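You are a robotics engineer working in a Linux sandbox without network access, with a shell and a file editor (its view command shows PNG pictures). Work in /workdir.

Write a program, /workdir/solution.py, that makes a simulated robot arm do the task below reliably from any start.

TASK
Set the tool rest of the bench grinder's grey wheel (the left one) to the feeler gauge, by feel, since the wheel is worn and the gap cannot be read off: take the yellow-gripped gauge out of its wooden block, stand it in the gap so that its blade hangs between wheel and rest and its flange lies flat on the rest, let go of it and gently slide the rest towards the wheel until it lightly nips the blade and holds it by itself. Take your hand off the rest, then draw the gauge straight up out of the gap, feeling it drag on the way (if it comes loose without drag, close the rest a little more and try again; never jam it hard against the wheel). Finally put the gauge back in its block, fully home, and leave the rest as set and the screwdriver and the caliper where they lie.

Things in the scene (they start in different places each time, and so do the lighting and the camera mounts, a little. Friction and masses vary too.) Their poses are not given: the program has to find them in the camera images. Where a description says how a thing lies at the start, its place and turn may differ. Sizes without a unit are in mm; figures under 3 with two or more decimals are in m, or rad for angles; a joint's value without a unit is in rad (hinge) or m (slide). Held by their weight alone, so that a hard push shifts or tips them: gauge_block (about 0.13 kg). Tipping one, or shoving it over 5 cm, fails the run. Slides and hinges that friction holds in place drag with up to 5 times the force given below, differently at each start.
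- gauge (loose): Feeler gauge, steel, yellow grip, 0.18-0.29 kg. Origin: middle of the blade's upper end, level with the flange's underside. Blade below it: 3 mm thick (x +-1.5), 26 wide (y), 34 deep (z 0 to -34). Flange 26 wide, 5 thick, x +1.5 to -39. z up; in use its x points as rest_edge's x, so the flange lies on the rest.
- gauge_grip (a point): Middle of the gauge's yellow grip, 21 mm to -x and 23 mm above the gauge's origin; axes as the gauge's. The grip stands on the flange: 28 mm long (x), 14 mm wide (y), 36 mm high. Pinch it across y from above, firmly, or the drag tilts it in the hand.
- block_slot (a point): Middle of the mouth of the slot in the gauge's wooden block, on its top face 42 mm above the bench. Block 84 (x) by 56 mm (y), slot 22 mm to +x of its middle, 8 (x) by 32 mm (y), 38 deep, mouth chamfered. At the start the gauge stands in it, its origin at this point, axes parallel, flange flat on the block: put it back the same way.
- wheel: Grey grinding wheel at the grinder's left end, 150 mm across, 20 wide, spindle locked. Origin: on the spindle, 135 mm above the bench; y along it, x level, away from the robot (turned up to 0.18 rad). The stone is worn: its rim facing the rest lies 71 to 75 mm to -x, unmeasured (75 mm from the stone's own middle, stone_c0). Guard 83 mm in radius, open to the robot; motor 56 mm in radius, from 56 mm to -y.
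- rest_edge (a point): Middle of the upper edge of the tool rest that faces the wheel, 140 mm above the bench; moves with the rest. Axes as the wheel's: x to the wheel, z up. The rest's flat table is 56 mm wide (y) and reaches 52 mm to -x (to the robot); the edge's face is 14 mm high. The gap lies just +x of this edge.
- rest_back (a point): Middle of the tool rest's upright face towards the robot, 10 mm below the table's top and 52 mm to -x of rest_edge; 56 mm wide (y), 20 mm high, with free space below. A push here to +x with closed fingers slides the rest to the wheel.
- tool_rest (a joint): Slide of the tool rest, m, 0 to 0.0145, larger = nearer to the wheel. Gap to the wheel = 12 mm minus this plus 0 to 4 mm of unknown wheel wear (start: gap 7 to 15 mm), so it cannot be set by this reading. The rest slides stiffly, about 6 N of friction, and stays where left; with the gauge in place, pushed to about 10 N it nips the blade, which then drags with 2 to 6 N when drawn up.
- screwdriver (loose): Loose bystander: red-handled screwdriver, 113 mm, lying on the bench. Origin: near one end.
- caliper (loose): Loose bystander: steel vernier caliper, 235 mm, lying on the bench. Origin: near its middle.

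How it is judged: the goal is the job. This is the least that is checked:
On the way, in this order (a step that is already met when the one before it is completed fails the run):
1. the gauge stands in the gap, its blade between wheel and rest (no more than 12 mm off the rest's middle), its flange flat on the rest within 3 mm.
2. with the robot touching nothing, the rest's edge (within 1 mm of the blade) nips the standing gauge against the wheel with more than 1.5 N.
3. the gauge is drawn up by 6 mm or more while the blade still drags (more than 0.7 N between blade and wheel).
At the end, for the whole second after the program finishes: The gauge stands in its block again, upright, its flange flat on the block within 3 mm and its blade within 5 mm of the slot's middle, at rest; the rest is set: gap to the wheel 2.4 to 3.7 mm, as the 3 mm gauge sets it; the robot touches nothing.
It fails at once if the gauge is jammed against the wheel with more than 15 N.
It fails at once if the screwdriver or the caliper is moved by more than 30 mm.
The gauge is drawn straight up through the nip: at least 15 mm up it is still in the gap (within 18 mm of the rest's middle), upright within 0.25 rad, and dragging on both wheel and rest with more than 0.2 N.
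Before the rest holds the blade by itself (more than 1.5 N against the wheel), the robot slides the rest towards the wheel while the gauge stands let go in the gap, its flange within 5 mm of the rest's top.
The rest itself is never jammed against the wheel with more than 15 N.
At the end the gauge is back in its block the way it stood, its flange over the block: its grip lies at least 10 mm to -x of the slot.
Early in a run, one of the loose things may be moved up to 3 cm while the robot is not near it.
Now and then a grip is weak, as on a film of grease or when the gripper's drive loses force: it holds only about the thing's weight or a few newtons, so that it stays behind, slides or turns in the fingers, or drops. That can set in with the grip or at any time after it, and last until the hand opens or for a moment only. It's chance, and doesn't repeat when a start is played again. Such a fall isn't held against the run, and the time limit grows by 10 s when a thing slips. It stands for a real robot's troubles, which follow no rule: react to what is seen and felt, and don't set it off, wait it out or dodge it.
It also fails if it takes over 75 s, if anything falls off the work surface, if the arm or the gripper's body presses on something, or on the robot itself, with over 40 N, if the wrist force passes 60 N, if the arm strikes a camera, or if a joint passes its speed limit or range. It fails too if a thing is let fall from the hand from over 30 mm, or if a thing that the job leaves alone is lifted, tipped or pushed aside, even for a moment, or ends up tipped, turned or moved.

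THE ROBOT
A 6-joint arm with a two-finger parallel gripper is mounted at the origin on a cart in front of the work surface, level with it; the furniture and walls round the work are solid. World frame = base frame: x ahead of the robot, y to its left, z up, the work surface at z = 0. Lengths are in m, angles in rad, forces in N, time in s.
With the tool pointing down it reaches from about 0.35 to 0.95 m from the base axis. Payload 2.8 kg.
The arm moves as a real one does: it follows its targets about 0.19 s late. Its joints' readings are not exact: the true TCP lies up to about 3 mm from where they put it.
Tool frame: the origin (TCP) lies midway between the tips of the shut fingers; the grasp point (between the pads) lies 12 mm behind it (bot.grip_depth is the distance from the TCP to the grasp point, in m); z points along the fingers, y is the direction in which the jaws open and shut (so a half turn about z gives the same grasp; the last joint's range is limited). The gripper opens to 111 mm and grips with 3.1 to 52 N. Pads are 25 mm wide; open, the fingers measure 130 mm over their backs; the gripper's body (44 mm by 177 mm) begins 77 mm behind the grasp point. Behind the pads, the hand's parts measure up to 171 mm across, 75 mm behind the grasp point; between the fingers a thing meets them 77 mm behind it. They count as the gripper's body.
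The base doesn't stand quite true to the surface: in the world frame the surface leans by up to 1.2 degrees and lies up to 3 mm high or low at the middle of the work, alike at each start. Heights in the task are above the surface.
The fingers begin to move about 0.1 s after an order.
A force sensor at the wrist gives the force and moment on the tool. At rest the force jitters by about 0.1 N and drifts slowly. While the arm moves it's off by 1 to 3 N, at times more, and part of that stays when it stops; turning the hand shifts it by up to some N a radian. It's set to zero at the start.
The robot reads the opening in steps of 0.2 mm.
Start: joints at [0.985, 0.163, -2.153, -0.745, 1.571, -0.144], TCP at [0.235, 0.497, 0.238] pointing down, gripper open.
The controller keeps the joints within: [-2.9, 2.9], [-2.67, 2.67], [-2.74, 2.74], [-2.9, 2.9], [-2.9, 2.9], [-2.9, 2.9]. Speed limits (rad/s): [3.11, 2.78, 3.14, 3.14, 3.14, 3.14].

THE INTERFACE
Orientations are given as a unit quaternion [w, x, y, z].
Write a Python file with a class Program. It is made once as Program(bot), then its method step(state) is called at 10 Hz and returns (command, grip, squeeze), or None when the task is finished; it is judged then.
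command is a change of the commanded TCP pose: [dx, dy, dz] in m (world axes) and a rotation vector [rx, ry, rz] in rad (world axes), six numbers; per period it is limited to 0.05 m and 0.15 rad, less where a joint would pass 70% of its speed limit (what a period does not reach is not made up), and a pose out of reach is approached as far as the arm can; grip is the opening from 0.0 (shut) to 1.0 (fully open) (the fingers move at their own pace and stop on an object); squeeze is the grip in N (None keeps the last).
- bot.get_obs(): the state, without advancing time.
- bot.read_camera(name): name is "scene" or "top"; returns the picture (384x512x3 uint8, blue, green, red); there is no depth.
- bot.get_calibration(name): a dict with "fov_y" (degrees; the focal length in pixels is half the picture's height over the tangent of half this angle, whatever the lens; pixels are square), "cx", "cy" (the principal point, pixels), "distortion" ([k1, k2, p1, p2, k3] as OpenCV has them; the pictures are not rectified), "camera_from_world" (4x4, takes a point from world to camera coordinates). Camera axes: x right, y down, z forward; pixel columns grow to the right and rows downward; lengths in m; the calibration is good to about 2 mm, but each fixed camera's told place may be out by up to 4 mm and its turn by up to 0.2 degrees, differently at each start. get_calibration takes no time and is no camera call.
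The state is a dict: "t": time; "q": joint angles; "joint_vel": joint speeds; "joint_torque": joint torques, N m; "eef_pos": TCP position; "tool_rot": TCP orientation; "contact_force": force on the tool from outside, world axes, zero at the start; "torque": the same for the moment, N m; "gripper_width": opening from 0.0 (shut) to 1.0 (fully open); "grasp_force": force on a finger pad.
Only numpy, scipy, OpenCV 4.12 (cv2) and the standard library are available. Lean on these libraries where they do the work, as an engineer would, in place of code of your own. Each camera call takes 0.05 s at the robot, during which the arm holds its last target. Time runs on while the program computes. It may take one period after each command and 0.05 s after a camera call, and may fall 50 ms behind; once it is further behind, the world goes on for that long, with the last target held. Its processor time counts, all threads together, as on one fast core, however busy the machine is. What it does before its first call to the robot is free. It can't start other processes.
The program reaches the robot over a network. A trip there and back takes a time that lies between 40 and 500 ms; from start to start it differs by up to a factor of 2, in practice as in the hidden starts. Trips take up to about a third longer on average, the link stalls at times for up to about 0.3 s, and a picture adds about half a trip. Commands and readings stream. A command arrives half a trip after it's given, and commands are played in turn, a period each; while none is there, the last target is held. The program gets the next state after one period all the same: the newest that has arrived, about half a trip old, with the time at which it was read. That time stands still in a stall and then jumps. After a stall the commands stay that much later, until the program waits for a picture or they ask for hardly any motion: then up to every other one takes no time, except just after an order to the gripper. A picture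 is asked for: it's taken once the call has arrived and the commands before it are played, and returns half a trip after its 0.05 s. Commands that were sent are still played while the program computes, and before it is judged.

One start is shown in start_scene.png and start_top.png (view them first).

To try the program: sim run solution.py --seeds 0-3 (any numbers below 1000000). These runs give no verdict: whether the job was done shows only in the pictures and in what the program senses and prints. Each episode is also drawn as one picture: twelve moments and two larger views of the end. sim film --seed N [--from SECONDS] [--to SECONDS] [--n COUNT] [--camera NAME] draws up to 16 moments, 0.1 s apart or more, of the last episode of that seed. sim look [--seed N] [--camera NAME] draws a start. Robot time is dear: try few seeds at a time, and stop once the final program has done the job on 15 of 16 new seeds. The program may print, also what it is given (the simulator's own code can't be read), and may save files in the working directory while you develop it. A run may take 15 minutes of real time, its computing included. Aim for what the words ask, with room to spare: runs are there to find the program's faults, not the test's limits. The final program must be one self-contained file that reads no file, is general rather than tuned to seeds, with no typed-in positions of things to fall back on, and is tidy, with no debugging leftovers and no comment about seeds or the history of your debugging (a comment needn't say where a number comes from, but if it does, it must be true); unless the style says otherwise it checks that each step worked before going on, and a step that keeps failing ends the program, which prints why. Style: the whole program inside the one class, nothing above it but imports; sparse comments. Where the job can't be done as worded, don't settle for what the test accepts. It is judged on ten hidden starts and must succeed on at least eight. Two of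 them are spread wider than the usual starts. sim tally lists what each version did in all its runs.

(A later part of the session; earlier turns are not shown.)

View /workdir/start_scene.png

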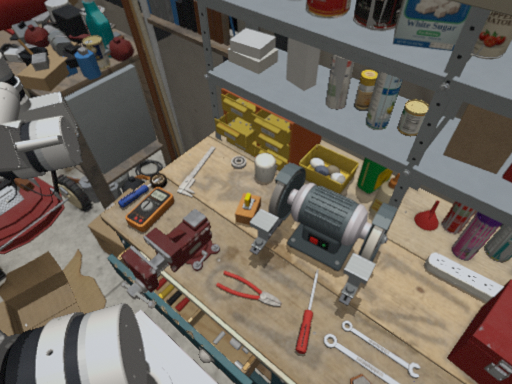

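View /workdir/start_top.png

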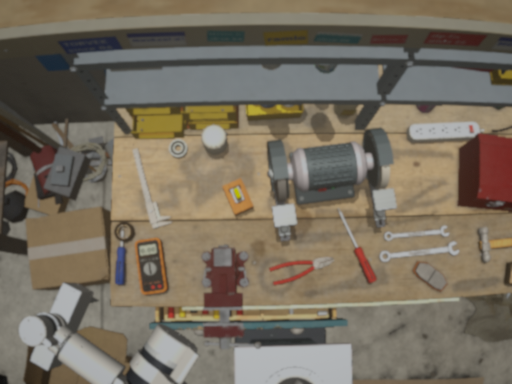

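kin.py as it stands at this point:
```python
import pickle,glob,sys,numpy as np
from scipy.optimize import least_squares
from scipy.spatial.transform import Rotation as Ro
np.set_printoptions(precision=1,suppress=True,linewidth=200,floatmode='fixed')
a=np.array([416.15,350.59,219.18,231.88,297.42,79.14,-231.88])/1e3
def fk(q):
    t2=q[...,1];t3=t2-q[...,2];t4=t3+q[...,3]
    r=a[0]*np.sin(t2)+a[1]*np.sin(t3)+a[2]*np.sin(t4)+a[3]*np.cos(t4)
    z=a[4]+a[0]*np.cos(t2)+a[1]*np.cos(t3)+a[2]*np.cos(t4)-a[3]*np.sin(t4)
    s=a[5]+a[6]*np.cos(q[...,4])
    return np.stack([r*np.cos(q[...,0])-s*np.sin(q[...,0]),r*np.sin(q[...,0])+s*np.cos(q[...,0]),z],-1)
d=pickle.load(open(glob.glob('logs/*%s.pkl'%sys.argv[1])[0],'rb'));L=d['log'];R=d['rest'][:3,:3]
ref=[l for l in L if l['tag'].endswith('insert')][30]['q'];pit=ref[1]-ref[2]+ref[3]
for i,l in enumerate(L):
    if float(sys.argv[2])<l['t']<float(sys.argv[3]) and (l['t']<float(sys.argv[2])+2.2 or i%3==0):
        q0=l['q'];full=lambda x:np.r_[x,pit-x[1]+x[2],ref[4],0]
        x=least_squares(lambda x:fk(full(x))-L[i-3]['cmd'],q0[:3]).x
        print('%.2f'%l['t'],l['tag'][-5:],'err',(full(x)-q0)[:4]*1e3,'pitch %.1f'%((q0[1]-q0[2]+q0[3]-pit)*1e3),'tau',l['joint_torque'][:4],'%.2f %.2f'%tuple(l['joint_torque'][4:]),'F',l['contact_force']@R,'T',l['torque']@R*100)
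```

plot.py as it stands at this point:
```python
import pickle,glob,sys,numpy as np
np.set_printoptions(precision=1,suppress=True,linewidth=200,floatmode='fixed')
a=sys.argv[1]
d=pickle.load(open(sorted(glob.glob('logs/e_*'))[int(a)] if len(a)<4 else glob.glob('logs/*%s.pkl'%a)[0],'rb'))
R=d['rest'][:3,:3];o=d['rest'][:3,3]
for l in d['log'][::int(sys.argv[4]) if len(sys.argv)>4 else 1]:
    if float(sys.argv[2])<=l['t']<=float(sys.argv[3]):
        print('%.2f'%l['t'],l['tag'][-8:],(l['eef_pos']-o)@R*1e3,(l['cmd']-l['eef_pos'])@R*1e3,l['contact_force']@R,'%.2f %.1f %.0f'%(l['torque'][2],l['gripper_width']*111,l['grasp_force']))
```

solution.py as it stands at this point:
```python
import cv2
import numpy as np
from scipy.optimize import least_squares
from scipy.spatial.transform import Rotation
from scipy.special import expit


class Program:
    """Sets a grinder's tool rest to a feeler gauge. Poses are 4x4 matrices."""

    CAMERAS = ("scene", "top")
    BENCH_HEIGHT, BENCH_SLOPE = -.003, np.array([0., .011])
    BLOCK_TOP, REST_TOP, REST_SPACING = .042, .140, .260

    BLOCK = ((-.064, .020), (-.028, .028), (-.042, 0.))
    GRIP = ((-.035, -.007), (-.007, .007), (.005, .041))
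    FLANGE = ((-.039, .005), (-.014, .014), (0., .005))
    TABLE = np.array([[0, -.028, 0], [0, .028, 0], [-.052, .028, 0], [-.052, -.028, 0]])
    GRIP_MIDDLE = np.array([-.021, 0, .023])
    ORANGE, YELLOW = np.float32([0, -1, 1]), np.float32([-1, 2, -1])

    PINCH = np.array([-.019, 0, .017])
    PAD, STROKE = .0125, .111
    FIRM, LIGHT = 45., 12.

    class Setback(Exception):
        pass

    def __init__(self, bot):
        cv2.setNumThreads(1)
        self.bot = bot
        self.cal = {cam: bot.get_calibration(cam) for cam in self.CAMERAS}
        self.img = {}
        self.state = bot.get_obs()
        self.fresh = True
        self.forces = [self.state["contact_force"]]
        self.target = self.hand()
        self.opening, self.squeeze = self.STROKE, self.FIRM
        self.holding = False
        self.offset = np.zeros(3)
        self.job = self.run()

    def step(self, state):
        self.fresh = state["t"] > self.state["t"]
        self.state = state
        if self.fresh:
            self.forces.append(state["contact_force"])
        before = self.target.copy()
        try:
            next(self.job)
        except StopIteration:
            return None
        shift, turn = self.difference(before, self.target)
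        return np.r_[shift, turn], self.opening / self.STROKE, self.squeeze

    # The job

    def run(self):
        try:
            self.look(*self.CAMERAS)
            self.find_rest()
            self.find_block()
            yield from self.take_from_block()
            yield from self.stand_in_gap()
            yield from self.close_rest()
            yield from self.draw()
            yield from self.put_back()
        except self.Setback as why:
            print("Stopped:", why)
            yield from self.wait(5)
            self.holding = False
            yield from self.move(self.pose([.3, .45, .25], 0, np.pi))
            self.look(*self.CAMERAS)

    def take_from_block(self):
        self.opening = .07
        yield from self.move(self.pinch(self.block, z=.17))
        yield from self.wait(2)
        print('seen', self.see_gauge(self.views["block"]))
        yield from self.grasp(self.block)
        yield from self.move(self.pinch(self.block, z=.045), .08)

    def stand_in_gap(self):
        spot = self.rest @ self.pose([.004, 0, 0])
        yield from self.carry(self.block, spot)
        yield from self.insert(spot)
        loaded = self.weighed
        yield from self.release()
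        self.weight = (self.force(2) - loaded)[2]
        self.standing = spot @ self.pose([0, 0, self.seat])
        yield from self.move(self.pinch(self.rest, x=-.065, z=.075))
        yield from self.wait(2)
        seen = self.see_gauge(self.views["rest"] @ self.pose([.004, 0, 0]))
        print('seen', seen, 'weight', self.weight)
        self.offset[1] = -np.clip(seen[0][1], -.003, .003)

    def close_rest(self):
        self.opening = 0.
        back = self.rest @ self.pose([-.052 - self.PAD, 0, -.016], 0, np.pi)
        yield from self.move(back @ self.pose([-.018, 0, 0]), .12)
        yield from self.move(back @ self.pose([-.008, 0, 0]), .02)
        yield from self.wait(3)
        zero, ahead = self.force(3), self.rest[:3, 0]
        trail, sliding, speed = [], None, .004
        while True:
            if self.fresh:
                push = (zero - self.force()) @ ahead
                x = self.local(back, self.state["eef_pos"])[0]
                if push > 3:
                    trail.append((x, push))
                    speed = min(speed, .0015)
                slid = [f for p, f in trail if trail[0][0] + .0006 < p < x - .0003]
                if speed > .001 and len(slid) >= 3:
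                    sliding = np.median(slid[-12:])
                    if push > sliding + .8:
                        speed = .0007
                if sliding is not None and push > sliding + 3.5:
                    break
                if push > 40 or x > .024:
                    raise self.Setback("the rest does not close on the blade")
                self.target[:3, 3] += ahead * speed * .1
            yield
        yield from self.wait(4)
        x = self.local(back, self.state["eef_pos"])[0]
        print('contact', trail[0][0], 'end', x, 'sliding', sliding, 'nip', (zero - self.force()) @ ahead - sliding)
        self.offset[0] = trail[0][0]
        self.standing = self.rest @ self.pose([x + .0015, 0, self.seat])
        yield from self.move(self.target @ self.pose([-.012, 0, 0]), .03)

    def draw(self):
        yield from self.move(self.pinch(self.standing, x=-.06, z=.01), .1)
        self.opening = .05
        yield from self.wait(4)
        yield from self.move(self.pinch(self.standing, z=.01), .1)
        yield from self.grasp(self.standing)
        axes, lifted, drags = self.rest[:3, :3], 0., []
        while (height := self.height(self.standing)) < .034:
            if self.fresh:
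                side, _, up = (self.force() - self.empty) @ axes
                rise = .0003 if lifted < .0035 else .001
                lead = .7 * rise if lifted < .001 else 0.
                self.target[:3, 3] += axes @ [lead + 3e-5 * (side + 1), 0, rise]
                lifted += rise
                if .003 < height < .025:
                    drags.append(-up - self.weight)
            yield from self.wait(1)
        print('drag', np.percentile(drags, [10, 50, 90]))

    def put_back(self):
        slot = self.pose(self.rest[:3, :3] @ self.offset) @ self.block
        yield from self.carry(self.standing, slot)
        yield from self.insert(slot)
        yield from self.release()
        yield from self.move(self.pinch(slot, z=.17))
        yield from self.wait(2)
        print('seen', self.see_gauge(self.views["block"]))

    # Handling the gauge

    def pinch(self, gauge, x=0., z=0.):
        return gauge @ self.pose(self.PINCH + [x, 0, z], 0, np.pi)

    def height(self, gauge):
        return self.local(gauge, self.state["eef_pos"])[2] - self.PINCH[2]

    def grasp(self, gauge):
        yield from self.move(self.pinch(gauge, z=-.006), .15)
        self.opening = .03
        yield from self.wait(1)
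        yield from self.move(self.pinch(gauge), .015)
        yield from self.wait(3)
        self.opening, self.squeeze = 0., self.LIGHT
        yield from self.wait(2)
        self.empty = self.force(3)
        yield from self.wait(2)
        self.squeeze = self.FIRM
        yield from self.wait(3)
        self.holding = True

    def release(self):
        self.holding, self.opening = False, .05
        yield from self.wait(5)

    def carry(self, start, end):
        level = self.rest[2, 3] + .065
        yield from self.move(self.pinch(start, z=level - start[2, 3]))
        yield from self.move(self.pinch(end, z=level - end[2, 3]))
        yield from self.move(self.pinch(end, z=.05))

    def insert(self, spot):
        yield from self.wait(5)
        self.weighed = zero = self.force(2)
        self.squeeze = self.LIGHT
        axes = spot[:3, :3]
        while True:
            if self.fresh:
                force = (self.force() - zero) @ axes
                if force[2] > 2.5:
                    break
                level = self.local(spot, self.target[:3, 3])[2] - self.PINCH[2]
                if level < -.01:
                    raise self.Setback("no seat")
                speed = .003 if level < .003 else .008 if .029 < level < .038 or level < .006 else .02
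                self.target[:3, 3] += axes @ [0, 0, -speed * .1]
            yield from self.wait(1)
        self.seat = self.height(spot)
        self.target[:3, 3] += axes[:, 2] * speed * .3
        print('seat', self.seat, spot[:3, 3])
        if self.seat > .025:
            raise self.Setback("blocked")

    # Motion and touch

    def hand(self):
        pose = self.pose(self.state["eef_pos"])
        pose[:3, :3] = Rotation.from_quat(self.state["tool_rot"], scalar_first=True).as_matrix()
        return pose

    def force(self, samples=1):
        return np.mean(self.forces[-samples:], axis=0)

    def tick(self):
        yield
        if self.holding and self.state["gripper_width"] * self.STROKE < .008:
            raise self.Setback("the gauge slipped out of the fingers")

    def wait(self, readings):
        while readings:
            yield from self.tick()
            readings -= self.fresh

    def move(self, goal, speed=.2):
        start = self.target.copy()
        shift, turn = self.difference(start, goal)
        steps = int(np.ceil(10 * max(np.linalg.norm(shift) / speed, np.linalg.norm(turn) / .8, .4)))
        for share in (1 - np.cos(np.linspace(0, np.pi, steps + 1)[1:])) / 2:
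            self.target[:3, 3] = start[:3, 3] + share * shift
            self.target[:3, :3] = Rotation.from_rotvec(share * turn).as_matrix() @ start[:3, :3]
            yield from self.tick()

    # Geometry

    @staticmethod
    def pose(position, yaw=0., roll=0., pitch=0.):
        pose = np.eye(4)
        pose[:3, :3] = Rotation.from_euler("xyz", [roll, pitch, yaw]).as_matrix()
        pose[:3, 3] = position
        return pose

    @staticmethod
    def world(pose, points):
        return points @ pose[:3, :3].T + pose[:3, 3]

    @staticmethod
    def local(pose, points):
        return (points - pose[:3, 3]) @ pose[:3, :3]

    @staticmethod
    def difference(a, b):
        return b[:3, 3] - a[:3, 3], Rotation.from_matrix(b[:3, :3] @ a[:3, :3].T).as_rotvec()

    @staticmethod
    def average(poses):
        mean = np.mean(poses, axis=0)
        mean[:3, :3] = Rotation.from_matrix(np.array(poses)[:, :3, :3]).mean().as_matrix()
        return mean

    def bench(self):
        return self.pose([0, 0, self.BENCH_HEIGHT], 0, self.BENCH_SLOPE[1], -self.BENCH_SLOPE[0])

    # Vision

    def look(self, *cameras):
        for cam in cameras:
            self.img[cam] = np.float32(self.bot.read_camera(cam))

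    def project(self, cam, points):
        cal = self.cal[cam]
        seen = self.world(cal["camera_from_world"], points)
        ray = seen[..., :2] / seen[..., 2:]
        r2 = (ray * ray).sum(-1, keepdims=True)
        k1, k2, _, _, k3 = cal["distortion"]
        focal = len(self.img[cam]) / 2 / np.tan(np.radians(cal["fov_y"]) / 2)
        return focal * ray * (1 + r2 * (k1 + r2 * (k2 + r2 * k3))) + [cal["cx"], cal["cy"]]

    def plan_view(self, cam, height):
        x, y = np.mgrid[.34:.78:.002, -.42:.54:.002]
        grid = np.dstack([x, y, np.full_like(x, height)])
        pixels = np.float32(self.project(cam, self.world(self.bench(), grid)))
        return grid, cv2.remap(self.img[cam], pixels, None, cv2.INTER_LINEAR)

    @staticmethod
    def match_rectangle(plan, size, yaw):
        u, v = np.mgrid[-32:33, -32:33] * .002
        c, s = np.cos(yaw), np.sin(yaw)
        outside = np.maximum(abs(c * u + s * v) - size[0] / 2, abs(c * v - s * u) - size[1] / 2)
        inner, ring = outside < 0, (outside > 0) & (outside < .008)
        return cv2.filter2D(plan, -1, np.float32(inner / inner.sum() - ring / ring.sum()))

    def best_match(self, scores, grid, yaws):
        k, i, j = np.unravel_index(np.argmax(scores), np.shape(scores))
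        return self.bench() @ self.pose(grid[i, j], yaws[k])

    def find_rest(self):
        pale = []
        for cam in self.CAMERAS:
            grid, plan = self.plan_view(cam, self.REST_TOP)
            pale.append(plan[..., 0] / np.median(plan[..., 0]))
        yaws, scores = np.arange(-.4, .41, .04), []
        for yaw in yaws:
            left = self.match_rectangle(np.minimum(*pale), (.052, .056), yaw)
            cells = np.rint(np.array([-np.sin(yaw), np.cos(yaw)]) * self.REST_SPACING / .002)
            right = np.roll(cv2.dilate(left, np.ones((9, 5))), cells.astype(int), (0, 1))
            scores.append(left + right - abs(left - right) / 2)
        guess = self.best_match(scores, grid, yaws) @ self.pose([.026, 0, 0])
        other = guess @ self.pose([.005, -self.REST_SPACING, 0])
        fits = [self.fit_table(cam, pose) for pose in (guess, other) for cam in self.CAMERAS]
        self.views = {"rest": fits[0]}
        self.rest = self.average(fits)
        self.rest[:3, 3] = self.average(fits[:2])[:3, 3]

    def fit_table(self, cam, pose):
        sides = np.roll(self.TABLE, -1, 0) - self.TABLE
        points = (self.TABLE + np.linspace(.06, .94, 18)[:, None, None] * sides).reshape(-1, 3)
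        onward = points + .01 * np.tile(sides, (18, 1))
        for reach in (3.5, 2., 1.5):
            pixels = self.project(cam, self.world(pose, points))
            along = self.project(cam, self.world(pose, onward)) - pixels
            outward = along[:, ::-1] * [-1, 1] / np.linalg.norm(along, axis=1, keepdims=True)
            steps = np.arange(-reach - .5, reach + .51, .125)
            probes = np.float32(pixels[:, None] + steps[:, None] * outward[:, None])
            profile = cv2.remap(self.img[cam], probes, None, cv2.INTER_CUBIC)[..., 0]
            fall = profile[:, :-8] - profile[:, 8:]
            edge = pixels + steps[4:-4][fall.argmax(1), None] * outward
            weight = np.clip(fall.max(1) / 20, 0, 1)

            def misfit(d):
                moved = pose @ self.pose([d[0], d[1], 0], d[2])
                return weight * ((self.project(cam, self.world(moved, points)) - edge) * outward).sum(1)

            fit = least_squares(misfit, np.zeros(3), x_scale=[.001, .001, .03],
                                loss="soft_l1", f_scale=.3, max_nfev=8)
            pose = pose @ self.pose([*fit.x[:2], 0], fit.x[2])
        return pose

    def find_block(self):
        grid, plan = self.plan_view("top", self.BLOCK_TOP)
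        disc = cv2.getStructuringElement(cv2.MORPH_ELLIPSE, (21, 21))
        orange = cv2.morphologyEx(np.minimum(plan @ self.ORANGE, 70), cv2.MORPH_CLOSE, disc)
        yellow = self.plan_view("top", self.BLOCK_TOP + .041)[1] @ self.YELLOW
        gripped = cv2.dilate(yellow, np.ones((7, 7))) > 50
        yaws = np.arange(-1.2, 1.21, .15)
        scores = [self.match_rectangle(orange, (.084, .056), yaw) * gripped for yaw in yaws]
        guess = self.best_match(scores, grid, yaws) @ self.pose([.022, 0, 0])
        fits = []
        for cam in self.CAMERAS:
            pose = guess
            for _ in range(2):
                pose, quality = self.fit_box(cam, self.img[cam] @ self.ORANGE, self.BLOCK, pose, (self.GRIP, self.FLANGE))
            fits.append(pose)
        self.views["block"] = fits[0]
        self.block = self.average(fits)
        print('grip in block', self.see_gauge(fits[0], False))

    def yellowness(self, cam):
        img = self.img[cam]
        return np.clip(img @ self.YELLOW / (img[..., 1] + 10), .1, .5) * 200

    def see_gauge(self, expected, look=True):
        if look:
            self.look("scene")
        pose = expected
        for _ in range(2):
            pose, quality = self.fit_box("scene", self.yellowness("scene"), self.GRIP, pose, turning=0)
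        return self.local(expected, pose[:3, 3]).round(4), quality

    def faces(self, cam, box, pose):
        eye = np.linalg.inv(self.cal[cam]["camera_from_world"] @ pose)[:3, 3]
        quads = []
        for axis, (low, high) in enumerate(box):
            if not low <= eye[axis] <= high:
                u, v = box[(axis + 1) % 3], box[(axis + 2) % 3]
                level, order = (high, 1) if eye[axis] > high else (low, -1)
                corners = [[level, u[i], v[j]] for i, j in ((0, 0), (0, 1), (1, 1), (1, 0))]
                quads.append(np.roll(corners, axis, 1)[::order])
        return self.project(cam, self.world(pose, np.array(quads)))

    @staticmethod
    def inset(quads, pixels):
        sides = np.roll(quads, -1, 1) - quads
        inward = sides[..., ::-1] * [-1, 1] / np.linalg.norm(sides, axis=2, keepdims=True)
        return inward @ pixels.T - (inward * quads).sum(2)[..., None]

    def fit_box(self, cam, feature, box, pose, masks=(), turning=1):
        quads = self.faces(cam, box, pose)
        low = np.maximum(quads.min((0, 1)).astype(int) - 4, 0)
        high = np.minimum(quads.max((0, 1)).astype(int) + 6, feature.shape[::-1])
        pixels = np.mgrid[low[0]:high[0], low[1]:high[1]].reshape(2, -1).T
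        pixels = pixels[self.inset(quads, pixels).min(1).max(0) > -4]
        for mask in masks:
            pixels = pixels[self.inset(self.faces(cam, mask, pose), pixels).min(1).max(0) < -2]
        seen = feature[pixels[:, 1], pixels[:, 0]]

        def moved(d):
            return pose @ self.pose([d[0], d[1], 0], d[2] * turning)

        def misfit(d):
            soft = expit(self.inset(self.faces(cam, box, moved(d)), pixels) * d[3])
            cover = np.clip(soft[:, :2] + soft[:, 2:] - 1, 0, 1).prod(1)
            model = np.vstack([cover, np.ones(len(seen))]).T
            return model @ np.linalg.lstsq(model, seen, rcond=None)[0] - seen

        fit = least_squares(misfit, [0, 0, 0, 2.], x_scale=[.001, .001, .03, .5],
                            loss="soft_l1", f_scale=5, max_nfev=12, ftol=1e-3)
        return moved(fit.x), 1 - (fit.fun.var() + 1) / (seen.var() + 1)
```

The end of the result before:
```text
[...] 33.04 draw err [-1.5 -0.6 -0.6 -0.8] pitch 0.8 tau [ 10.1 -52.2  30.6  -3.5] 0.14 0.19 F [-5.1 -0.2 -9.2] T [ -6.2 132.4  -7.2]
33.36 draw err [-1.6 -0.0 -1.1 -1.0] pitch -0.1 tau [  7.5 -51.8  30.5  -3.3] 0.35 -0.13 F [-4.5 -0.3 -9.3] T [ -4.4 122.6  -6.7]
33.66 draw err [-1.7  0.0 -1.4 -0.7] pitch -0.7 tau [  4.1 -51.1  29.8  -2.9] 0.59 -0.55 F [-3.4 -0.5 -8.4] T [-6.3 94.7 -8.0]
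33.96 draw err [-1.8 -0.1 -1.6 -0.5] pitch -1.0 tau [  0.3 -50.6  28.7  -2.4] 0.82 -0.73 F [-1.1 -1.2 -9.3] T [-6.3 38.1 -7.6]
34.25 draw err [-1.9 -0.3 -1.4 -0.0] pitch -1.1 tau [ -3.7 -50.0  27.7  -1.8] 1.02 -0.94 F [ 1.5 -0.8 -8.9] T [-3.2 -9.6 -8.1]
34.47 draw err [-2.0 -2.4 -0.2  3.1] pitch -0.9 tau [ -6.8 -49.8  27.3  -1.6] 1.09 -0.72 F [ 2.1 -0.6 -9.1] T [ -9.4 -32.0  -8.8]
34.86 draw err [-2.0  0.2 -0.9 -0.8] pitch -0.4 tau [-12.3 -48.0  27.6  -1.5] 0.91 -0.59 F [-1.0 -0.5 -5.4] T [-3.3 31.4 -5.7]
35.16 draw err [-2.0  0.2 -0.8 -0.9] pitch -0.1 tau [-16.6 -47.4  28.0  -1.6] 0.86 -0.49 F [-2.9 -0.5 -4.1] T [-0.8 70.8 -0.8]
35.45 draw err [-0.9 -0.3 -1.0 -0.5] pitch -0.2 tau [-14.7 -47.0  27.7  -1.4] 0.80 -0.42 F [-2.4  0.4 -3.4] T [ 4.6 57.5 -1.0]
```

```bash
cd /workdir; python3 - <<'E'
s=open('solution.py').read()
s=s.replace("BENCH_HEIGHT, BENCH_SLOPE = -.003, np.array([0., .011])","BENCH_POINT, BENCH_SLOPE = (.55, 0., -.004), (.017, .011)")
s=s.replace("""        return self.pose([0, 0, self.BENCH_HEIGHT], 0, self.BENCH_SLOPE[1], -self.BENCH_SLOPE[0])""","""        height = self.BENCH_POINT[2] - np.dot(self.BENCH_POINT[:2], self.BENCH_SLOPE)
        return self.pose([0, 0, height], 0, self.BENCH_SLOPE[1], -self.BENCH_SLOPE[0])""")
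s=s.replace("model = np.vstack([cover, np.ones","model = np.vstack([cover if masks else cover.sum(0), np.ones")
s=s.replace('''        self.views = {"rest": fits[0]}''','''        self.views = {"rest": fits[0]}; self.rfits=fits''').replace('''        self.views["block"] = fits[0]''','''        self.views["block"] = fits[0]; self.bfits=fits''')
open('solution.py','w').write(s)
E
cat > off.py <<'E'
import pickle,glob,numpy as np
from solution import Program
np.set_printoptions(precision=1,suppress=True,linewidth=200)
class Bot:
    def __init__(s,d):s.d=d
    def get_calibration(s,n):return s.d[n+'_cal']
    def get_obs(s):return s.d['obs']
    def read_camera(s,n):return s.d[n][0]
yaw=lambda P:np.arctan2(P[1,0],P[0,0])
if __name__=='__main__':
  D=[];Y=[];G=[]
  for f in sorted(glob.glob('data/p_*')):
    p=Program(Bot(pickle.load(open(f,'rb'))));p.look('scene','top');p.find_rest()
    p.see_gauge0=p.see_gauge;p.see_gauge=lambda *a:'';p.find_block()
    F=p.rfits+p.bfits;D.append([(F[i]-F[i+1])[:2,3] for i in(0,2,4)])
    base=[np.arctan2((F[i+2]-F[i])[0,3],-(F[i+2]-F[i])[1,3]) for i in(0,1)]
    Y.append(np.array([yaw(P) for P in F[:4]]+base)-yaw(p.rest))
    g=[]
    for c,B in zip(p.CAMERAS,p.bfits):
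        P,q=p.fit_box(c,p.yellowness(c),p.GRIP,B,turning=0);g+=[*p.local(B,P[:3,3])[:2],q/10]
    G.append(g)
  print(np.c_[Y,G]*1e3)
  for A in(D,Y,G):print(np.mean(A,0).ravel()*1e3,np.std(A,0).ravel()*1e3)
E
python3 off.py | grep -v 'grip in'
cat > exp2.py <<'E'
Dev=Program
class Program(Dev):
    def draw(self):
        axes=self.rest[:3,:3]
        L=[l for l in self.log if l['tag'].endswith('insert')][-25:-5]
        bias=np.median([(l['eef_pos']-l['cmd'])@axes for l in L],0);print('bias',bias)
        yield from self.move(self.pinch(self.standing, x=-.06), .1)
        self.opening = .04
        yield from self.wait(3)
        yield from self.move(self.pinch(self.standing, x=-.008), .08)
        z=0;yaw=0
        for lead,rise in self.trials:
            g=self.standing@self.pose([0,0,z],yaw)
            self.opening=.024
            yield from self.move(self.pinch(g), .015)
            self.target[:3,3]+=axes[:,2]*.0004
            yield from self.wait(2)
            self.opening,self.squeeze=0,self.FIRM
            yield from self.wait(1)
            self.empty=self.force(4)
            yield from self.wait(2)
            z0=self.height(self.standing);out=[]
            for i in range(int(.0036/rise)+5):
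                side,lat,up=(self.force()-self.empty)@axes
                tz=self.state['torque']@axes[:,2]-lat*.019
                out.append((side,up,tz*100))
                gap=(self.state['eef_pos']-self.target[:3,3])@axes[:,0]-bias[0]
                self.target[:3,3]+=axes@[gap+7e-5*(side+1)+lead*.8**i,0,rise*(i<.0036/rise)]
                dy=.015*tz;yaw+=dy
                self.target[:3,:3]=Rotation.from_rotvec(axes[:,2]*dy).as_matrix()@self.target[:3,:3]
                yield from self.wait(1)
            np.set_printoptions(precision=1,suppress=True,linewidth=200)
            print(lead,rise,'yaw',round(yaw,4));print(np.array(out).T)
            z+=self.height(self.standing)-z0
            self.opening=.024
            yield from self.wait(3)
            yield from self.move(self.pinch(self.standing@self.pose([0,0,z],yaw),x=-.012),.03)
            yield from self.wait(3)
        raise self.Setback('end of trial')
    trials=[(0,.0004),(.0006,.0004),(.0012,.0004),(0,.0008),(.0006,.0008),(.0006,.0004)]
E
cat solution.py devtail.py exp2.py > dev.py; sim run dev.py --seeds 2-2
```

```text
[[ -4.8   9.7   5.9 -10.8  16.4  16.6   3.4   1.9  70.    1.5  -1.3  77.2]
 [ -8.3   0.4   3.6   4.4  30.8  30.7   0.6   2.2  85.    0.6   2.6  87.2]
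 [  6.7  -4.2   5.2  -7.8  39.3  35.2   1.4   2.1  69.9  -0.2   0.1  62.4]
 [ 16.9  -8.3  -1.2  -7.4  30.4  30.    4.4   1.5  69.3   1.9  -0.7  72.9]
 [ 11.   -8.3   2.   -4.7  28.4  21.    1.6   4.1  61.7   2.2  -0.2  80. ]
 [ 10.5 -10.   14.4 -14.9  31.1  23.3   4.    4.1  75.2   2.    3.   84.6]
 [ 16.2 -17.4   5.9  -4.7  22.8  23.1   2.4   2.9  63.5   1.    0.7  78.1]
 [ -3.4   7.6  10.6 -14.8  28.7  30.8   2.1   2.7  63.2   1.4   1.2  78.6]
 [  7.1  -0.6   7.3 -13.8  21.9  18.    2.8   2.6  58.1   3.    0.3  81.9]
 [ 12.4 -13.    1.2  -0.6  23.8  22.8   3.1   1.7  72.2  -0.1   0.1  75.7]
 [ -3.3 -27.4  16.7  14.   40.6  38.    3.3   1.6  73.8   1.9   0.6  80.4]
 [  4.5  -4.7  -4.6   4.8  20.6  18.6   3.    2.6  74.7   2.7   2.   84.6]]
[-0.2  0.9  0.3  0.8 -0.4  0.7] [3.6 2.4 3.9 2.5 3.7 2. ]
[ 5.5 -6.4  5.6 -4.7 27.9 25.7] [8.2 9.9 5.9 8.6 7.  6.7]
[ 2.7  2.5 69.7  1.5  0.7 78.6] [1.1 0.8 7.  1.  1.2 6.2]
seed 2: ran (54.39 s, 0.27 s of it while the program computed)
  peaks (forces smoothed over 0.04 s; joint_speed as a share of its limit): {'wrist_N': 24.69, 'joint_speed': 0.33}
  printed:
    grip in block (array([0.005 , 0.0016, 0.    ]), np.float64(0.6872861813584659))
    seen (array([0.0042, 0.0015, 0.    ]), np.float64(0.6953390930103835))
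    seat 0.0009347931875631314 [0.52266355 0.05503842 0.13617038]
    seen (array([0.0022, 0.0049, 0.    ]), np.float64(0.5098524500267269)) weight 2.180231812305697
    contact -0.0020108473962807587 end 0.006106440879907256 sliding 11.886889988200917 nip 5.031821458219483
    bias [ 0.00030889 -0.0001015   0.00663201]
    0 0.0004 yaw -0.0014
    [[ -0.2  -1.2  -1.8  -1.   -6.3  -8.1 -11.6  -8.9   6.4  11.1  11.7   7.    3.9   5. ]
     [  0.1   0.8   1.    3.   10.7  14.8  20.5  18.2  -0.7  -7.5  -7.4  -5.7  -3.2  -5. ]
     [  0.5  -8.2  -7.1  -5.4  -9.4  -4.7  -3.7   0.5   6.6   5.5   6.8   3.9   3.    2.2]]
    0.0006 0.0004 yaw -0.0062
    [[  0.2  -0.6  -0.7  -0.3  -2.2  -4.3  -5.4  -8.1 -10.8   2.4   6.3   6.    6.9   8.2]
     [  0.    1.    0.9   1.7   2.9   6.8  10.2  14.6  19.3   2.   -5.4  -5.5  -5.7  -5.8]
     [ -0.4  -3.4  -3.9  -3.7  -0.6  -3.7  -4.6  -3.5  -3.    1.1  -1.6  -2.3  -1.7  -0.7]]
    0.0012 0.0004 yaw -0.0083
    [[ 1.   0.3  0.4  0.1 -1.1 -1.8 -3.6 -4.2  0.7 -1.2 -1.  -0.9 -1.3 -0.9]
     [-2.  -2.  -0.3 -2.5 -1.6 -0.4  3.2  4.8 -2.  -2.1 -2.8 -3.2 -3.1 -3. ]
     [-2.4 -1.9  2.  -1.1 -2.3 -0.9 -2.4 -1.8 -0.2 -1.8 -0.4 -0.3  0.6 -0.8]]
    0 0.0008 yaw -0.0076
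    [[ 0.1 -0.  -0.3 -0.3 -0.3  0.6 -0.   0.1  0. ]
     [ 1.2 -1.5  0.2  0.5  1.1 -0.6 -1.2 -0.5 -0.8]
     [-2.4  1.  -0.3 -0.6  0.9  1.3  1.4  2.9  0.8]]
    0.0006 0.0008 yaw -0.008
    [[-0.  -0.  -0.  -0.6 -1.7 -0.5  1.  -0.4 -0.8]
     [-1.  -1.8 -1.9  0.3  0.5  1.1 -0.1 -1.9 -1.9]
     [ 1.3  0.5  0.2 -0.3 -1.4 -2.2 -1.1 -0.7  0.8]]
    0.0006 0.0004 yaw -0.0087
    [[-0.4 -0.2 -0.3 -2.3 -2.3 -3.4 -4.2 -5.4 -2.4  4.2  4.5  3.1  1.3  1.2]
     [ 0.6 -0.6 -0.7  1.3  2.5  5.1  8.2 11.   5.9 -3.7 -4.1 -3.5 -3.4 -2.6]
     [-0.9  1.1  1.4 -0.8 -3.1 -2.4 -4.2 -3.4 -0.8  2.6  2.6  1.2  0.7  1.2]]
    Stopped: end of trial
    /workdir/logs/e_1799216016962228139.pkl
seed 2 drawn, picture: /workdir/pics/film_18_2.png
1 run
```

```bash
cd /workdir; sed -i 's/+2.2 or/+3.5 or/; s/,.T.,l\[.torque.\]@R\*100//' kin.py; python3 kin.py 228139 28.3 31.8; python3 plot.py 228139 28.3 31.8; python3 kin.py 228139 33 35.8
```

```text
28.36 draw err [ 0.7  3.2  3.8 -0.2] pitch 0.8 tau [14.4 -4.5 21.8 -0.2] 1.02 0.71 F [-0.1 -0.4  0.4]
28.43 draw err [ 0.2  4.4  4.3 -0.1] pitch 0.0 tau [14.6  0.7 22.7 -0.2] 1.07 0.71 F [ 0.1 -0.3  0.0]
28.53 draw err [0.1 5.8 5.1 0.3] pitch -0.9 tau [14.8  3.3 22.9 -0.2] 1.14 0.71 F [0.2 0.1 0.1]
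28.64 draw err [-0.1  5.6  4.9  0.2] pitch -0.9 tau [14.8  1.1 22.7 -0.2] 0.87 0.70 F [ 0.4 -0.3 -0.0]
28.75 draw err [-0.2  4.2  3.5 -0.4] pitch -0.3 tau [14.8 -1.8 22.4 -0.2] 0.84 0.71 F [ 0.2 -0.0 -0.0]
28.85 draw err [-0.5  2.6  1.4 -1.3] pitch 0.1 tau [14.7 -3.5 22.2 -0.2] 0.78 0.71 F [ 0.1 -0.1  0.5]
28.96 draw err [-0.7  0.7 -0.1 -1.1] pitch 0.3 tau [14.7 -4.1 22.4 -0.2] 0.74 0.71 F [-0.2 -0.2  0.3]
29.05 draw err [-0.7  0.7 -0.8 -1.9] pitch 0.3 tau [14.8 -5.7 22.5 -0.2] 0.69 0.71 F [ 0.0 -0.3  0.2]
29.16 draw err [-0.7  0.6 -0.9 -2.1] pitch 0.5 tau [14.7 -7.2 22.8 -0.1] 0.61 0.60 F [-1.0 -0.1  0.9]
29.24 draw err [-0.8  0.7 -0.9 -2.2] pitch 0.6 tau [14.6 -8.9 23.0  0.1] 0.57 0.56 F [-1.6 -0.0  1.1]
29.35 draw err [-0.8  0.7 -1.0 -2.3] pitch 0.5 tau [ 14.5 -15.9  23.2   0.3] 0.51 0.53 F [-0.8 -0.0  3.1]
29.45 draw err [-0.8 -0.7 -1.6 -2.1] pitch 1.1 tau [ 14.4 -24.0  21.7   0.7] 0.47 0.69 F [-6.0  0.6 10.8]
29.55 draw err [-0.8 -2.0 -1.8 -1.3] pitch 1.5 tau [ 14.3 -30.3  21.4   1.1] 0.48 0.64 F [-7.8  1.0 14.9]
29.66 draw err [-0.9 -3.3 -2.1 -0.7] pitch 1.9 tau [ 14.3 -37.0  21.0   1.6] 0.47 0.70 F [-11.4   1.5  20.6]
29.75 draw err [-0.8 -4.3 -1.9  0.2] pitch 2.3 tau [ 14.1 -40.7  20.3   1.9] 0.47 0.75 F [-8.7  1.4 18.3]
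29.85 draw err [-0.9 -5.4 -3.0 -0.8] pitch 3.2 tau [ 14.0 -44.8  18.7   1.2] 0.47 0.79 F [ 6.7 -0.2 -0.6]
29.95 draw err [-0.9 -6.0 -3.1 -1.1] pitch 4.1 tau [ 13.8 -48.8  18.3   1.1] 0.44 0.75 F [11.3 -1.5 -7.4]
30.05 draw err [-1.0 -6.3 -3.4 -1.5] pitch 4.4 tau [ 13.9 -47.6  19.7   1.1] 0.45 0.76 F [11.9 -1.1 -7.3]
30.15 draw err [-0.9 -6.4 -3.3 -2.2] pitch 5.3 tau [ 14.3 -46.5  20.3   0.4] 0.45 0.69 F [ 7.3 -0.5 -5.6]
30.25 draw err [-0.7 -5.9 -1.2 -1.6] pitch 6.3 tau [ 14.5 -46.8  21.2   0.2] 0.45 0.47 F [ 4.1  0.0 -3.1]
30.35 draw err [-0.7 -5.3 -1.2 -2.2] pitch 6.4 tau [ 14.4 -51.3  21.2  -0.0] 0.41 0.08 F [ 5.2 -0.4 -4.9]
30.45 draw err [-0.8 -3.9 -1.4 -3.0] pitch 5.5 tau [ 14.2 -50.1  19.6  -0.6] 0.36 -0.43 F [ 0.8 -0.6 -2.9]
30.53 draw err [-0.8 -2.4 -2.5 -3.6] pitch 3.4 tau [ 14.0 -47.2  18.0  -1.0] 0.31 -0.87 F [-0.4  0.1 -2.8]
30.63 draw err [-0.9 -0.6 -2.8 -4.0] pitch 1.8 tau [ 13.8 -46.3  16.6  -1.5] 0.26 -0.75 F [-5.1 -0.3 -4.6]
30.63 draw err [-0.9 -0.4 -2.6 -3.9] pitch 1.8 tau [ 13.8 -46.3  16.6  -1.5] 0.26 -0.75 F [-5.1 -0.3 -4.6]
30.63 draw err [-0.9 -0.4 -2.6 -3.9] pitch 1.8 tau [ 13.8 -46.3  16.6  -1.5] 0.26 -0.75 F [-5.1 -0.3 -4.6]
30.95 draw err [-0.9  1.4 -2.7 -3.7] pitch -0.4 tau [ 13.2 -45.4  12.4  -2.7] 0.09 -0.71 F [-0.1 -0.3 -0.3]
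31.05 draw err [-0.9  1.4 -2.8 -3.6] pitch -0.5 tau [ 13.1 -45.3  11.0  -3.1] 0.03 -0.72 F [-0.2 -0.4 -0.3]
31.16 draw err [-0.9  1.4 -2.7 -3.6] pitch -0.5 tau [ 12.9 -45.1   9.6  -3.5] -0.03 -0.71 F [-0.1 -0.2 -0.1]
31.25 draw err [-0.9  1.4 -2.7 -3.6] pitch -0.6 tau [ 12.7 -45.0   8.3  -3.9] -0.08 -0.71 F [ 0.0 -0.3 -0.1]
31.35 draw err [-1.2  0.4 -6.1 -6.0] pitch -0.5 tau [ 12.2 -46.9   4.2  -4.8] -0.13 -0.71 F [-0.2 -0.4 -0.3]
31.45 draw err [ -1.8  -1.8 -14.0 -12.5] pitch 0.3 tau [ 10.5 -50.9  -1.6  -7.6] -0.18 -0.72 F [ 0.7 -0.6 -0.0]
31.55 draw err [ -2.7  -3.0 -17.3 -17.0] pitch 2.6 tau [  7.5 -48.6   0.2  -8.8] -0.24 -0.71 F [-0.5 -0.4 -1.0]
31.65 draw err [ -3.4  -2.3 -16.1 -15.1] pitch 1.3 tau [  3.5 -45.7   0.6  -8.6] -0.29 -0.71 F [ 0.6 -0.6  0.7]
31.75 draw err [ -3.7  -0.5 -10.4 -10.6] pitch 0.7 tau [ -0.5 -43.4   1.6  -8.5] -0.33 -0.71 F [ 0.5 -1.3 -0.2]
28.36 draw [-20.5  -0.3  18.1] [ 7.1  0.3 -0.1] [-0.1 -0.4  0.4] -0.00 34.3 0
28.43 draw [-19.1  -0.0  18.5] [ 7.2  0.0 -0.6] [ 0.1 -0.3  0.0] -0.01 26.8 0
28.53 draw [-17.3   0.1  19.0] [ 5.9 -0.1 -1.0] [0.2 0.1 0.1] 0.01 24.3 0
28.64 draw [-15.2   0.3  18.9] [ 3.8 -0.3 -0.6] [ 0.4 -0.3 -0.0] -0.00 24.1 0
28.75 draw [-13.3   0.4  18.7] [ 1.9 -0.4 -0.3] [ 0.2 -0.0 -0.0] 0.01 24.1 0
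28.85 draw [-12.1   0.4  18.5] [ 0.7 -0.4 -0.1] [ 0.1 -0.1  0.5] 0.02 24.1 0
28.96 draw [-11.5   0.4  18.5] [ 0.1 -0.4 -0.2] [-0.2 -0.2  0.3] 0.02 24.1 0
29.05 draw [-11.3   0.4  18.6] [-0.1 -0.4 -0.3] [ 0.0 -0.3  0.2] -0.00 19.0 0
29.16 draw [-11.3   0.4  18.6] [-0.3 -0.4  0.2] [-1.0 -0.1  0.9] -0.08 13.9 45
29.24 draw [-11.3   0.5  18.6] [-0.3 -0.5  0.6] [-1.6 -0.0  1.1] -0.07 13.9 45
29.35 draw [-11.3   0.5  18.6] [-0.4 -0.5  1.0] [-0.8 -0.0  3.1] -0.05 13.9 45
29.45 draw [-11.2   0.4  18.5] [-0.3 -0.4  1.4] [-6.0  0.6 10.8] -0.07 13.9 45
29.55 draw [-11.2   0.4  18.5] [-0.7 -0.4  1.8] [-7.8  1.0 14.9] -0.01 13.9 45
29.66 draw [-11.2   0.5  18.5] [-0.9 -0.5  2.2] [-11.4   1.5  20.6] 0.02 13.9 45
29.75 draw [-11.2   0.5  18.5] [-1.0 -0.5  2.6] [-8.7  1.4 18.3] 0.06 13.9 45
29.85 draw [-11.3   0.4  18.6] [-0.8 -0.4  2.9] [ 6.7 -0.2 -0.6] 0.05 13.9 45
29.95 draw [-11.5   0.5  18.6] [ 0.4 -0.5  3.3] [11.3 -1.5 -7.4] -0.00 13.9 45
30.05 draw [-11.7   0.5  18.9] [ 0.7 -0.5  3.0] [11.9 -1.1 -7.3] 0.02 13.9 45
30.15 draw [-11.7   0.5  19.1] [ 0.6 -0.5  2.9] [ 7.3 -0.5 -5.6] 0.01 13.9 45
30.25 draw [-11.7   0.5  19.1] [ 0.2 -0.5  2.9] [ 4.1  0.0 -3.1] 0.02 13.9 45
30.35 draw [-11.7   0.5  19.2] [ 0.0 -0.5  2.7] [ 5.2 -0.4 -4.9] 0.00 13.9 45
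30.45 draw [-11.6   0.5  19.9] [ 0.0 -0.5  2.1] [ 0.8 -0.6 -2.9] 0.01 13.9 45
30.53 draw [-11.3   0.5  20.9] [-0.2 -0.5  1.0] [-0.4  0.1 -2.8] -0.02 13.9 45
30.63 draw [-11.1   0.5  21.8] [-0.4 -0.5  0.1] [-5.1 -0.3 -4.6] 0.01 13.9 45
30.63 draw [-11.1   0.5  21.8] [-0.4 -0.5  0.1] [-5.1 -0.3 -4.6] 0.01 13.9 45
30.63 draw [-11.1   0.5  21.8] [-0.4 -0.5  0.1] [-5.1 -0.3 -4.6] 0.01 13.9 45
30.95 draw [-10.7   0.4  22.9] [-0.8 -0.4 -0.9] [-0.1 -0.3 -0.3] 0.01 23.9 0
31.05 draw [-10.7   0.4  22.9] [-2.0 -0.4 -1.2] [-0.2 -0.4 -0.3] -0.00 24.1 0
31.16 draw [-10.7   0.4  22.9] [-4.9 -0.4 -1.9] [-0.1 -0.2 -0.1] 0.01 24.1 0
31.25 draw [-10.7   0.4  22.9] [-8.6 -0.4 -2.8] [ 0.0 -0.3 -0.1] -0.01 24.1 0
31.35 draw [-10.7   0.5  22.9] [-11.6  -0.4  -3.4] [-0.2 -0.4 -0.3] 0.00 24.1 0
31.45 draw [-11.2   0.5  22.6] [-12.2  -0.4  -3.4] [ 0.7 -0.6 -0.0] 0.01 24.1 0
31.55 draw [-14.3   0.8  21.4] [-9.1 -0.8 -2.2] [-0.5 -0.4 -1.0] -0.01 24.1 0
31.65 draw [-17.4   1.2  21.0] [-6.0 -1.2 -1.8] [ 0.6 -0.6  0.7] 0.00 24.1 0
31.75 draw [-20.3   1.6  20.5] [-3.1 -1.5 -1.3] [ 0.5 -1.3 -0.2] -0.00 24.1 0
33.03 draw err [-0.7  0.9 -0.9 -1.7] pitch -0.0 tau [-15.3  -5.3  22.6  -0.2] -1.01 0.71 F [-0.3 -0.1  0.0]
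33.15 draw err [-0.8  0.8 -1.1 -2.1] pitch 0.1 tau [-15.3  -6.3  22.6  -0.1] -0.85 0.72 F [-1.1  0.6  1.0]
33.25 draw err [-0.7  0.9 -1.1 -2.0] pitch -0.0 tau [-15.3  -7.2  22.9   0.0] -0.86 0.75 F [-1.2  0.5  0.9]
33.35 draw err [-0.7  0.9 -1.1 -2.2] pitch 0.2 tau [-15.1  -9.3  25.2   0.5] -0.84 0.79 F [-0.8  0.5  1.7]
33.46 draw err [-0.6  0.6 -0.6 -2.3] pitch 1.1 tau [-15.0 -16.0  22.7  -0.2] -0.81 0.64 F [-2.7  0.5  2.9]
33.55 draw err [-0.7 -0.9 -1.2 -1.9] pitch 1.6 tau [-15.0 -24.4  22.7   0.2] -0.79 0.76 F [-4.8  1.0  6.8]
33.65 draw err [-0.7 -2.2 -1.4 -1.2] pitch 2.0 tau [-15.1 -31.0  22.1   0.7] -0.79 0.65 F [-5.9  1.1 10.2]
33.75 draw err [-0.7 -3.6 -1.9 -0.7] pitch 2.4 tau [-15.1 -37.1  21.7   1.0] -0.80 0.78 F [-8.6  1.3 14.7]
33.85 draw err [-0.7 -4.7 -1.8  0.0] pitch 2.8 tau [-15.2 -42.7  21.2   1.5] -0.79 0.77 F [-11.3   1.7  19.4]
33.95 draw err [-0.7 -5.5 -2.4 -0.7] pitch 3.8 tau [-15.3 -43.9  20.3   0.8] -0.79 0.83 F [ 1.9 -0.5  2.1]
34.05 draw err [-0.7 -5.6 -2.3 -1.7] pitch 5.0 tau [-15.5 -51.2  19.6   0.1] -0.77 0.66 F [ 5.8 -0.7 -5.4]
34.16 draw err [-0.9 -4.3 -2.5 -2.3] pitch 4.1 tau [-15.6 -46.1  19.3   0.1] -0.76 0.70 F [ 5.5 -0.1 -5.4]
34.24 draw err [-0.8 -4.3 -2.7 -2.0] pitch 3.6 tau [-15.4 -43.7  21.0   0.1] -0.76 0.71 F [ 6.4 -0.5 -5.7]
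34.34 draw err [-0.7 -2.8 -0.7 -1.5] pitch 3.6 tau [-15.2 -45.5  22.4   0.5] -0.77 0.70 F [ 7.7 -0.3 -5.8]
34.44 draw err [-0.8 -3.0 -0.9 -1.6] pitch 3.7 tau [-15.3 -45.7  22.6   0.6] -0.76 0.71 F [ 7.7 -0.3 -5.3]
34.47 draw err [-0.8 -3.1 -1.0 -1.7] pitch 3.7 tau [-15.3 -45.7  22.7   0.7] -0.77 0.71 F [ 8.0 -0.3 -5.1]
34.64 draw err [-0.7 -3.0 -1.5 -2.5] pitch 4.0 tau [-15.2 -50.4  21.6   0.2] -0.75 0.73 F [ 3.2  0.0 -2.5]
34.74 draw err [-0.7 -2.2 -1.2 -2.4] pitch 3.4 tau [-15.2 -49.7  21.6   0.2] -0.73 0.71 F [-1.0 -0.3 -0.8]
34.85 draw err [-0.7 -0.2 -1.3 -2.5] pitch 1.4 tau [-15.2 -44.5  21.6   0.2] -0.71 0.72 F [-0.2 -0.6  0.1]
34.94 draw err [-0.7  0.9 -1.2 -2.5] pitch 0.3 tau [-15.1 -44.0  21.7   0.2] -0.68 0.72 F [-0.5 -0.4 -0.3]
35.06 draw err [-0.8  1.4 -1.3 -2.4] pitch -0.2 tau [-15.6 -46.8  17.8  -0.5] -0.64 0.69 F [-0.5 -0.4 -0.4]
35.15 draw err [-1.0  0.9 -4.7 -4.7] pitch -0.9 tau [-17.1 -49.3   5.6  -3.0] -0.61 0.58 F [-0.4 -0.7 -0.4]
35.25 draw err [ -1.5   0.2 -10.7 -10.8] pitch -0.1 tau [-16.5 -48.5  -2.6  -8.4] -0.58 0.30 F [ 0.7 -0.6  0.2]
35.35 draw err [ -1.0  -0.1  -9.9 -11.9] pitch 2.1 tau [-14.7 -46.3   1.0  -8.6] -0.54 -0.15 F [ 0.1 -0.1 -0.8]
35.44 draw err [ -0.8  -0.1  -9.2 -10.5] pitch 1.3 tau [-14.8 -43.3   1.8  -8.5] -0.50 -0.63 F [-0.4  0.7  0.4]
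35.55 draw err [-0.7  1.0 -5.8 -7.3] pitch 0.6 tau [-14.9 -42.3   1.8  -8.5] -0.47 -0.66 F [-0.5  0.0 -0.1]
35.64 draw err [-0.6  1.4 -3.3 -5.1] pitch 0.4 tau [-14.9 -43.7   1.3  -8.5] -0.43 -0.70 F [ 0.2 -0.1 -0.1]
35.76 draw err [-0.6  1.5 -2.3 -3.9] pitch 0.1 tau [-14.6 -42.4   1.3  -8.5] -0.39 -0.71 F [ 0.2 -0.4 -0.4]
```

```bash
cd /workdir; cat > ident.py <<'E'
import pickle,glob,sys,numpy as np
from scipy.optimize import least_squares
from scipy.signal import lfilter
np.set_printoptions(precision=3,suppress=True,linewidth=200)
a=np.array([416.15,350.59,219.18,231.88,297.42,79.14])/1e3
def ik(r,z):
    r=r-a[2];z=z+a[3]-a[4];D=np.hypot(r,z)
    t2=np.arctan2(r,z)-np.arccos((a[0]**2+D*D-a[1]**2)/(2*a[0]*D))
    t3=np.arctan2(r-a[0]*np.sin(t2),z-a[0]*np.cos(t2))
    return np.stack([t2,t2-t3,np.pi/2-t3],-1)
def fk(q):
    t2=q[...,0];t3=t2-q[...,1];t4=t3+q[...,2]
    return np.stack([a[0]*np.sin(t2)+a[1]*np.sin(t3)+a[2]*np.sin(t4)+a[3]*np.cos(t4),a[4]+a[0]*np.cos(t2)+a[1]*np.cos(t3)+a[2]*np.cos(t4)-a[3]*np.sin(t4),t4],-1)
def jac(q):return np.array([(fk(q+e*1e-6)-fk(q))/1e-6 for e in np.eye(3)]).T
if __name__=='__main__':
  for r in(.49,.56):
    q=ik(r,.155);print(q);print(jac(q));print(np.linalg.inv(jac(q))[:,:2])
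  for f in sorted(glob.glob('logs/e_*'))[1:]:
    L=pickle.load(open(f,'rb'))['log']
    i0=[i for i,l in enumerate(L) if l['tag'].startswith('draw')][0]-4
    S=L[i0:i0+30];t=np.array([l['t'] for l in S]);k=np.arange(len(S));tc=k*.1+np.median(t-k*.1)
    c=np.array([l['cmd'] for l in S]);qc=ik(np.sqrt(c[:,0]**2+c[:,1]**2-a[5]**2),c[:,2])
    T=np.array([l['joint_torque'][1:4] for l in L]);V=np.array([l['joint_vel'][1:4] for l in L]);P=np.array([l['eef_pos'] for l in L]);F=np.array([l['contact_force'] for l in L])
    m=(np.linalg.norm(P-L[i0+28]['eef_pos'],axis=1)<.05)&(np.linalg.norm(F,axis=1)<1.5)
    print(f[-10:-4],[(np.median(T[m&(V[:,j]>.015),j]).round(1),np.median(T[m&(V[:,j]<-.015),j]).round(1)) for j in range(3)])
E
python3 ident.py; which gcc cc; python3 -c "import numba"
```

```text
[ 0.269 -2.398 -1.096]
[[-0.142  0.544 -0.232]
 [-0.49   0.38  -0.219]
 [ 1.    -1.     1.   ]]
[[ 1.623 -3.156]
 [ 2.742  0.906]
 [ 1.118  4.062]]
[ 0.38  -2.201 -1.01 ]
[[-0.142  0.529 -0.232]
 [-0.56   0.406 -0.219]
 [ 1.    -1.     1.   ]]
[[ 1.581 -2.519]
 [ 2.891  0.759]
 [ 1.31   3.278]]
592653 [(np.float64(-7.4), np.float64(-53.6)), (np.float64(23.3), np.float64(1.8)), (np.float64(-0.2), np.float64(-8.5))]
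598787 [(np.float64(-2.3), np.float64(-54.6)), (np.float64(21.8), np.float64(-0.4)), (np.float64(-0.2), np.float64(-8.5))]
625504 [(np.float64(-3.0), np.float64(-57.4)), (np.float64(21.9), np.float64(1.2)), (np.float64(-0.1), np.float64(-8.6))]
068853 [(np.float64(-7.6), np.float64(-51.8)), (np.float64(22.0), np.float64(1.9)), (np.float64(-0.2), np.float64(-8.5))]
228139 [(np.float64(-1.2), np.float64(-48.5)), (np.float64(22.7), np.float64(1.4)), (np.float64(-0.2), np.float64(-8.5))]
which: no gcc in (/usr/local/sbin:/usr/local/bin:/usr/sbin:/usr/bin:/sbin:/bin)
which: no cc in (/usr/local/sbin:/usr/local/bin:/usr/sbin:/usr/bin:/sbin:/bin)
Traceback (most recent call last):
  File "<string>", line 1, in <module>
    import numba
ModuleNotFoundError: No module named 'numba'
```

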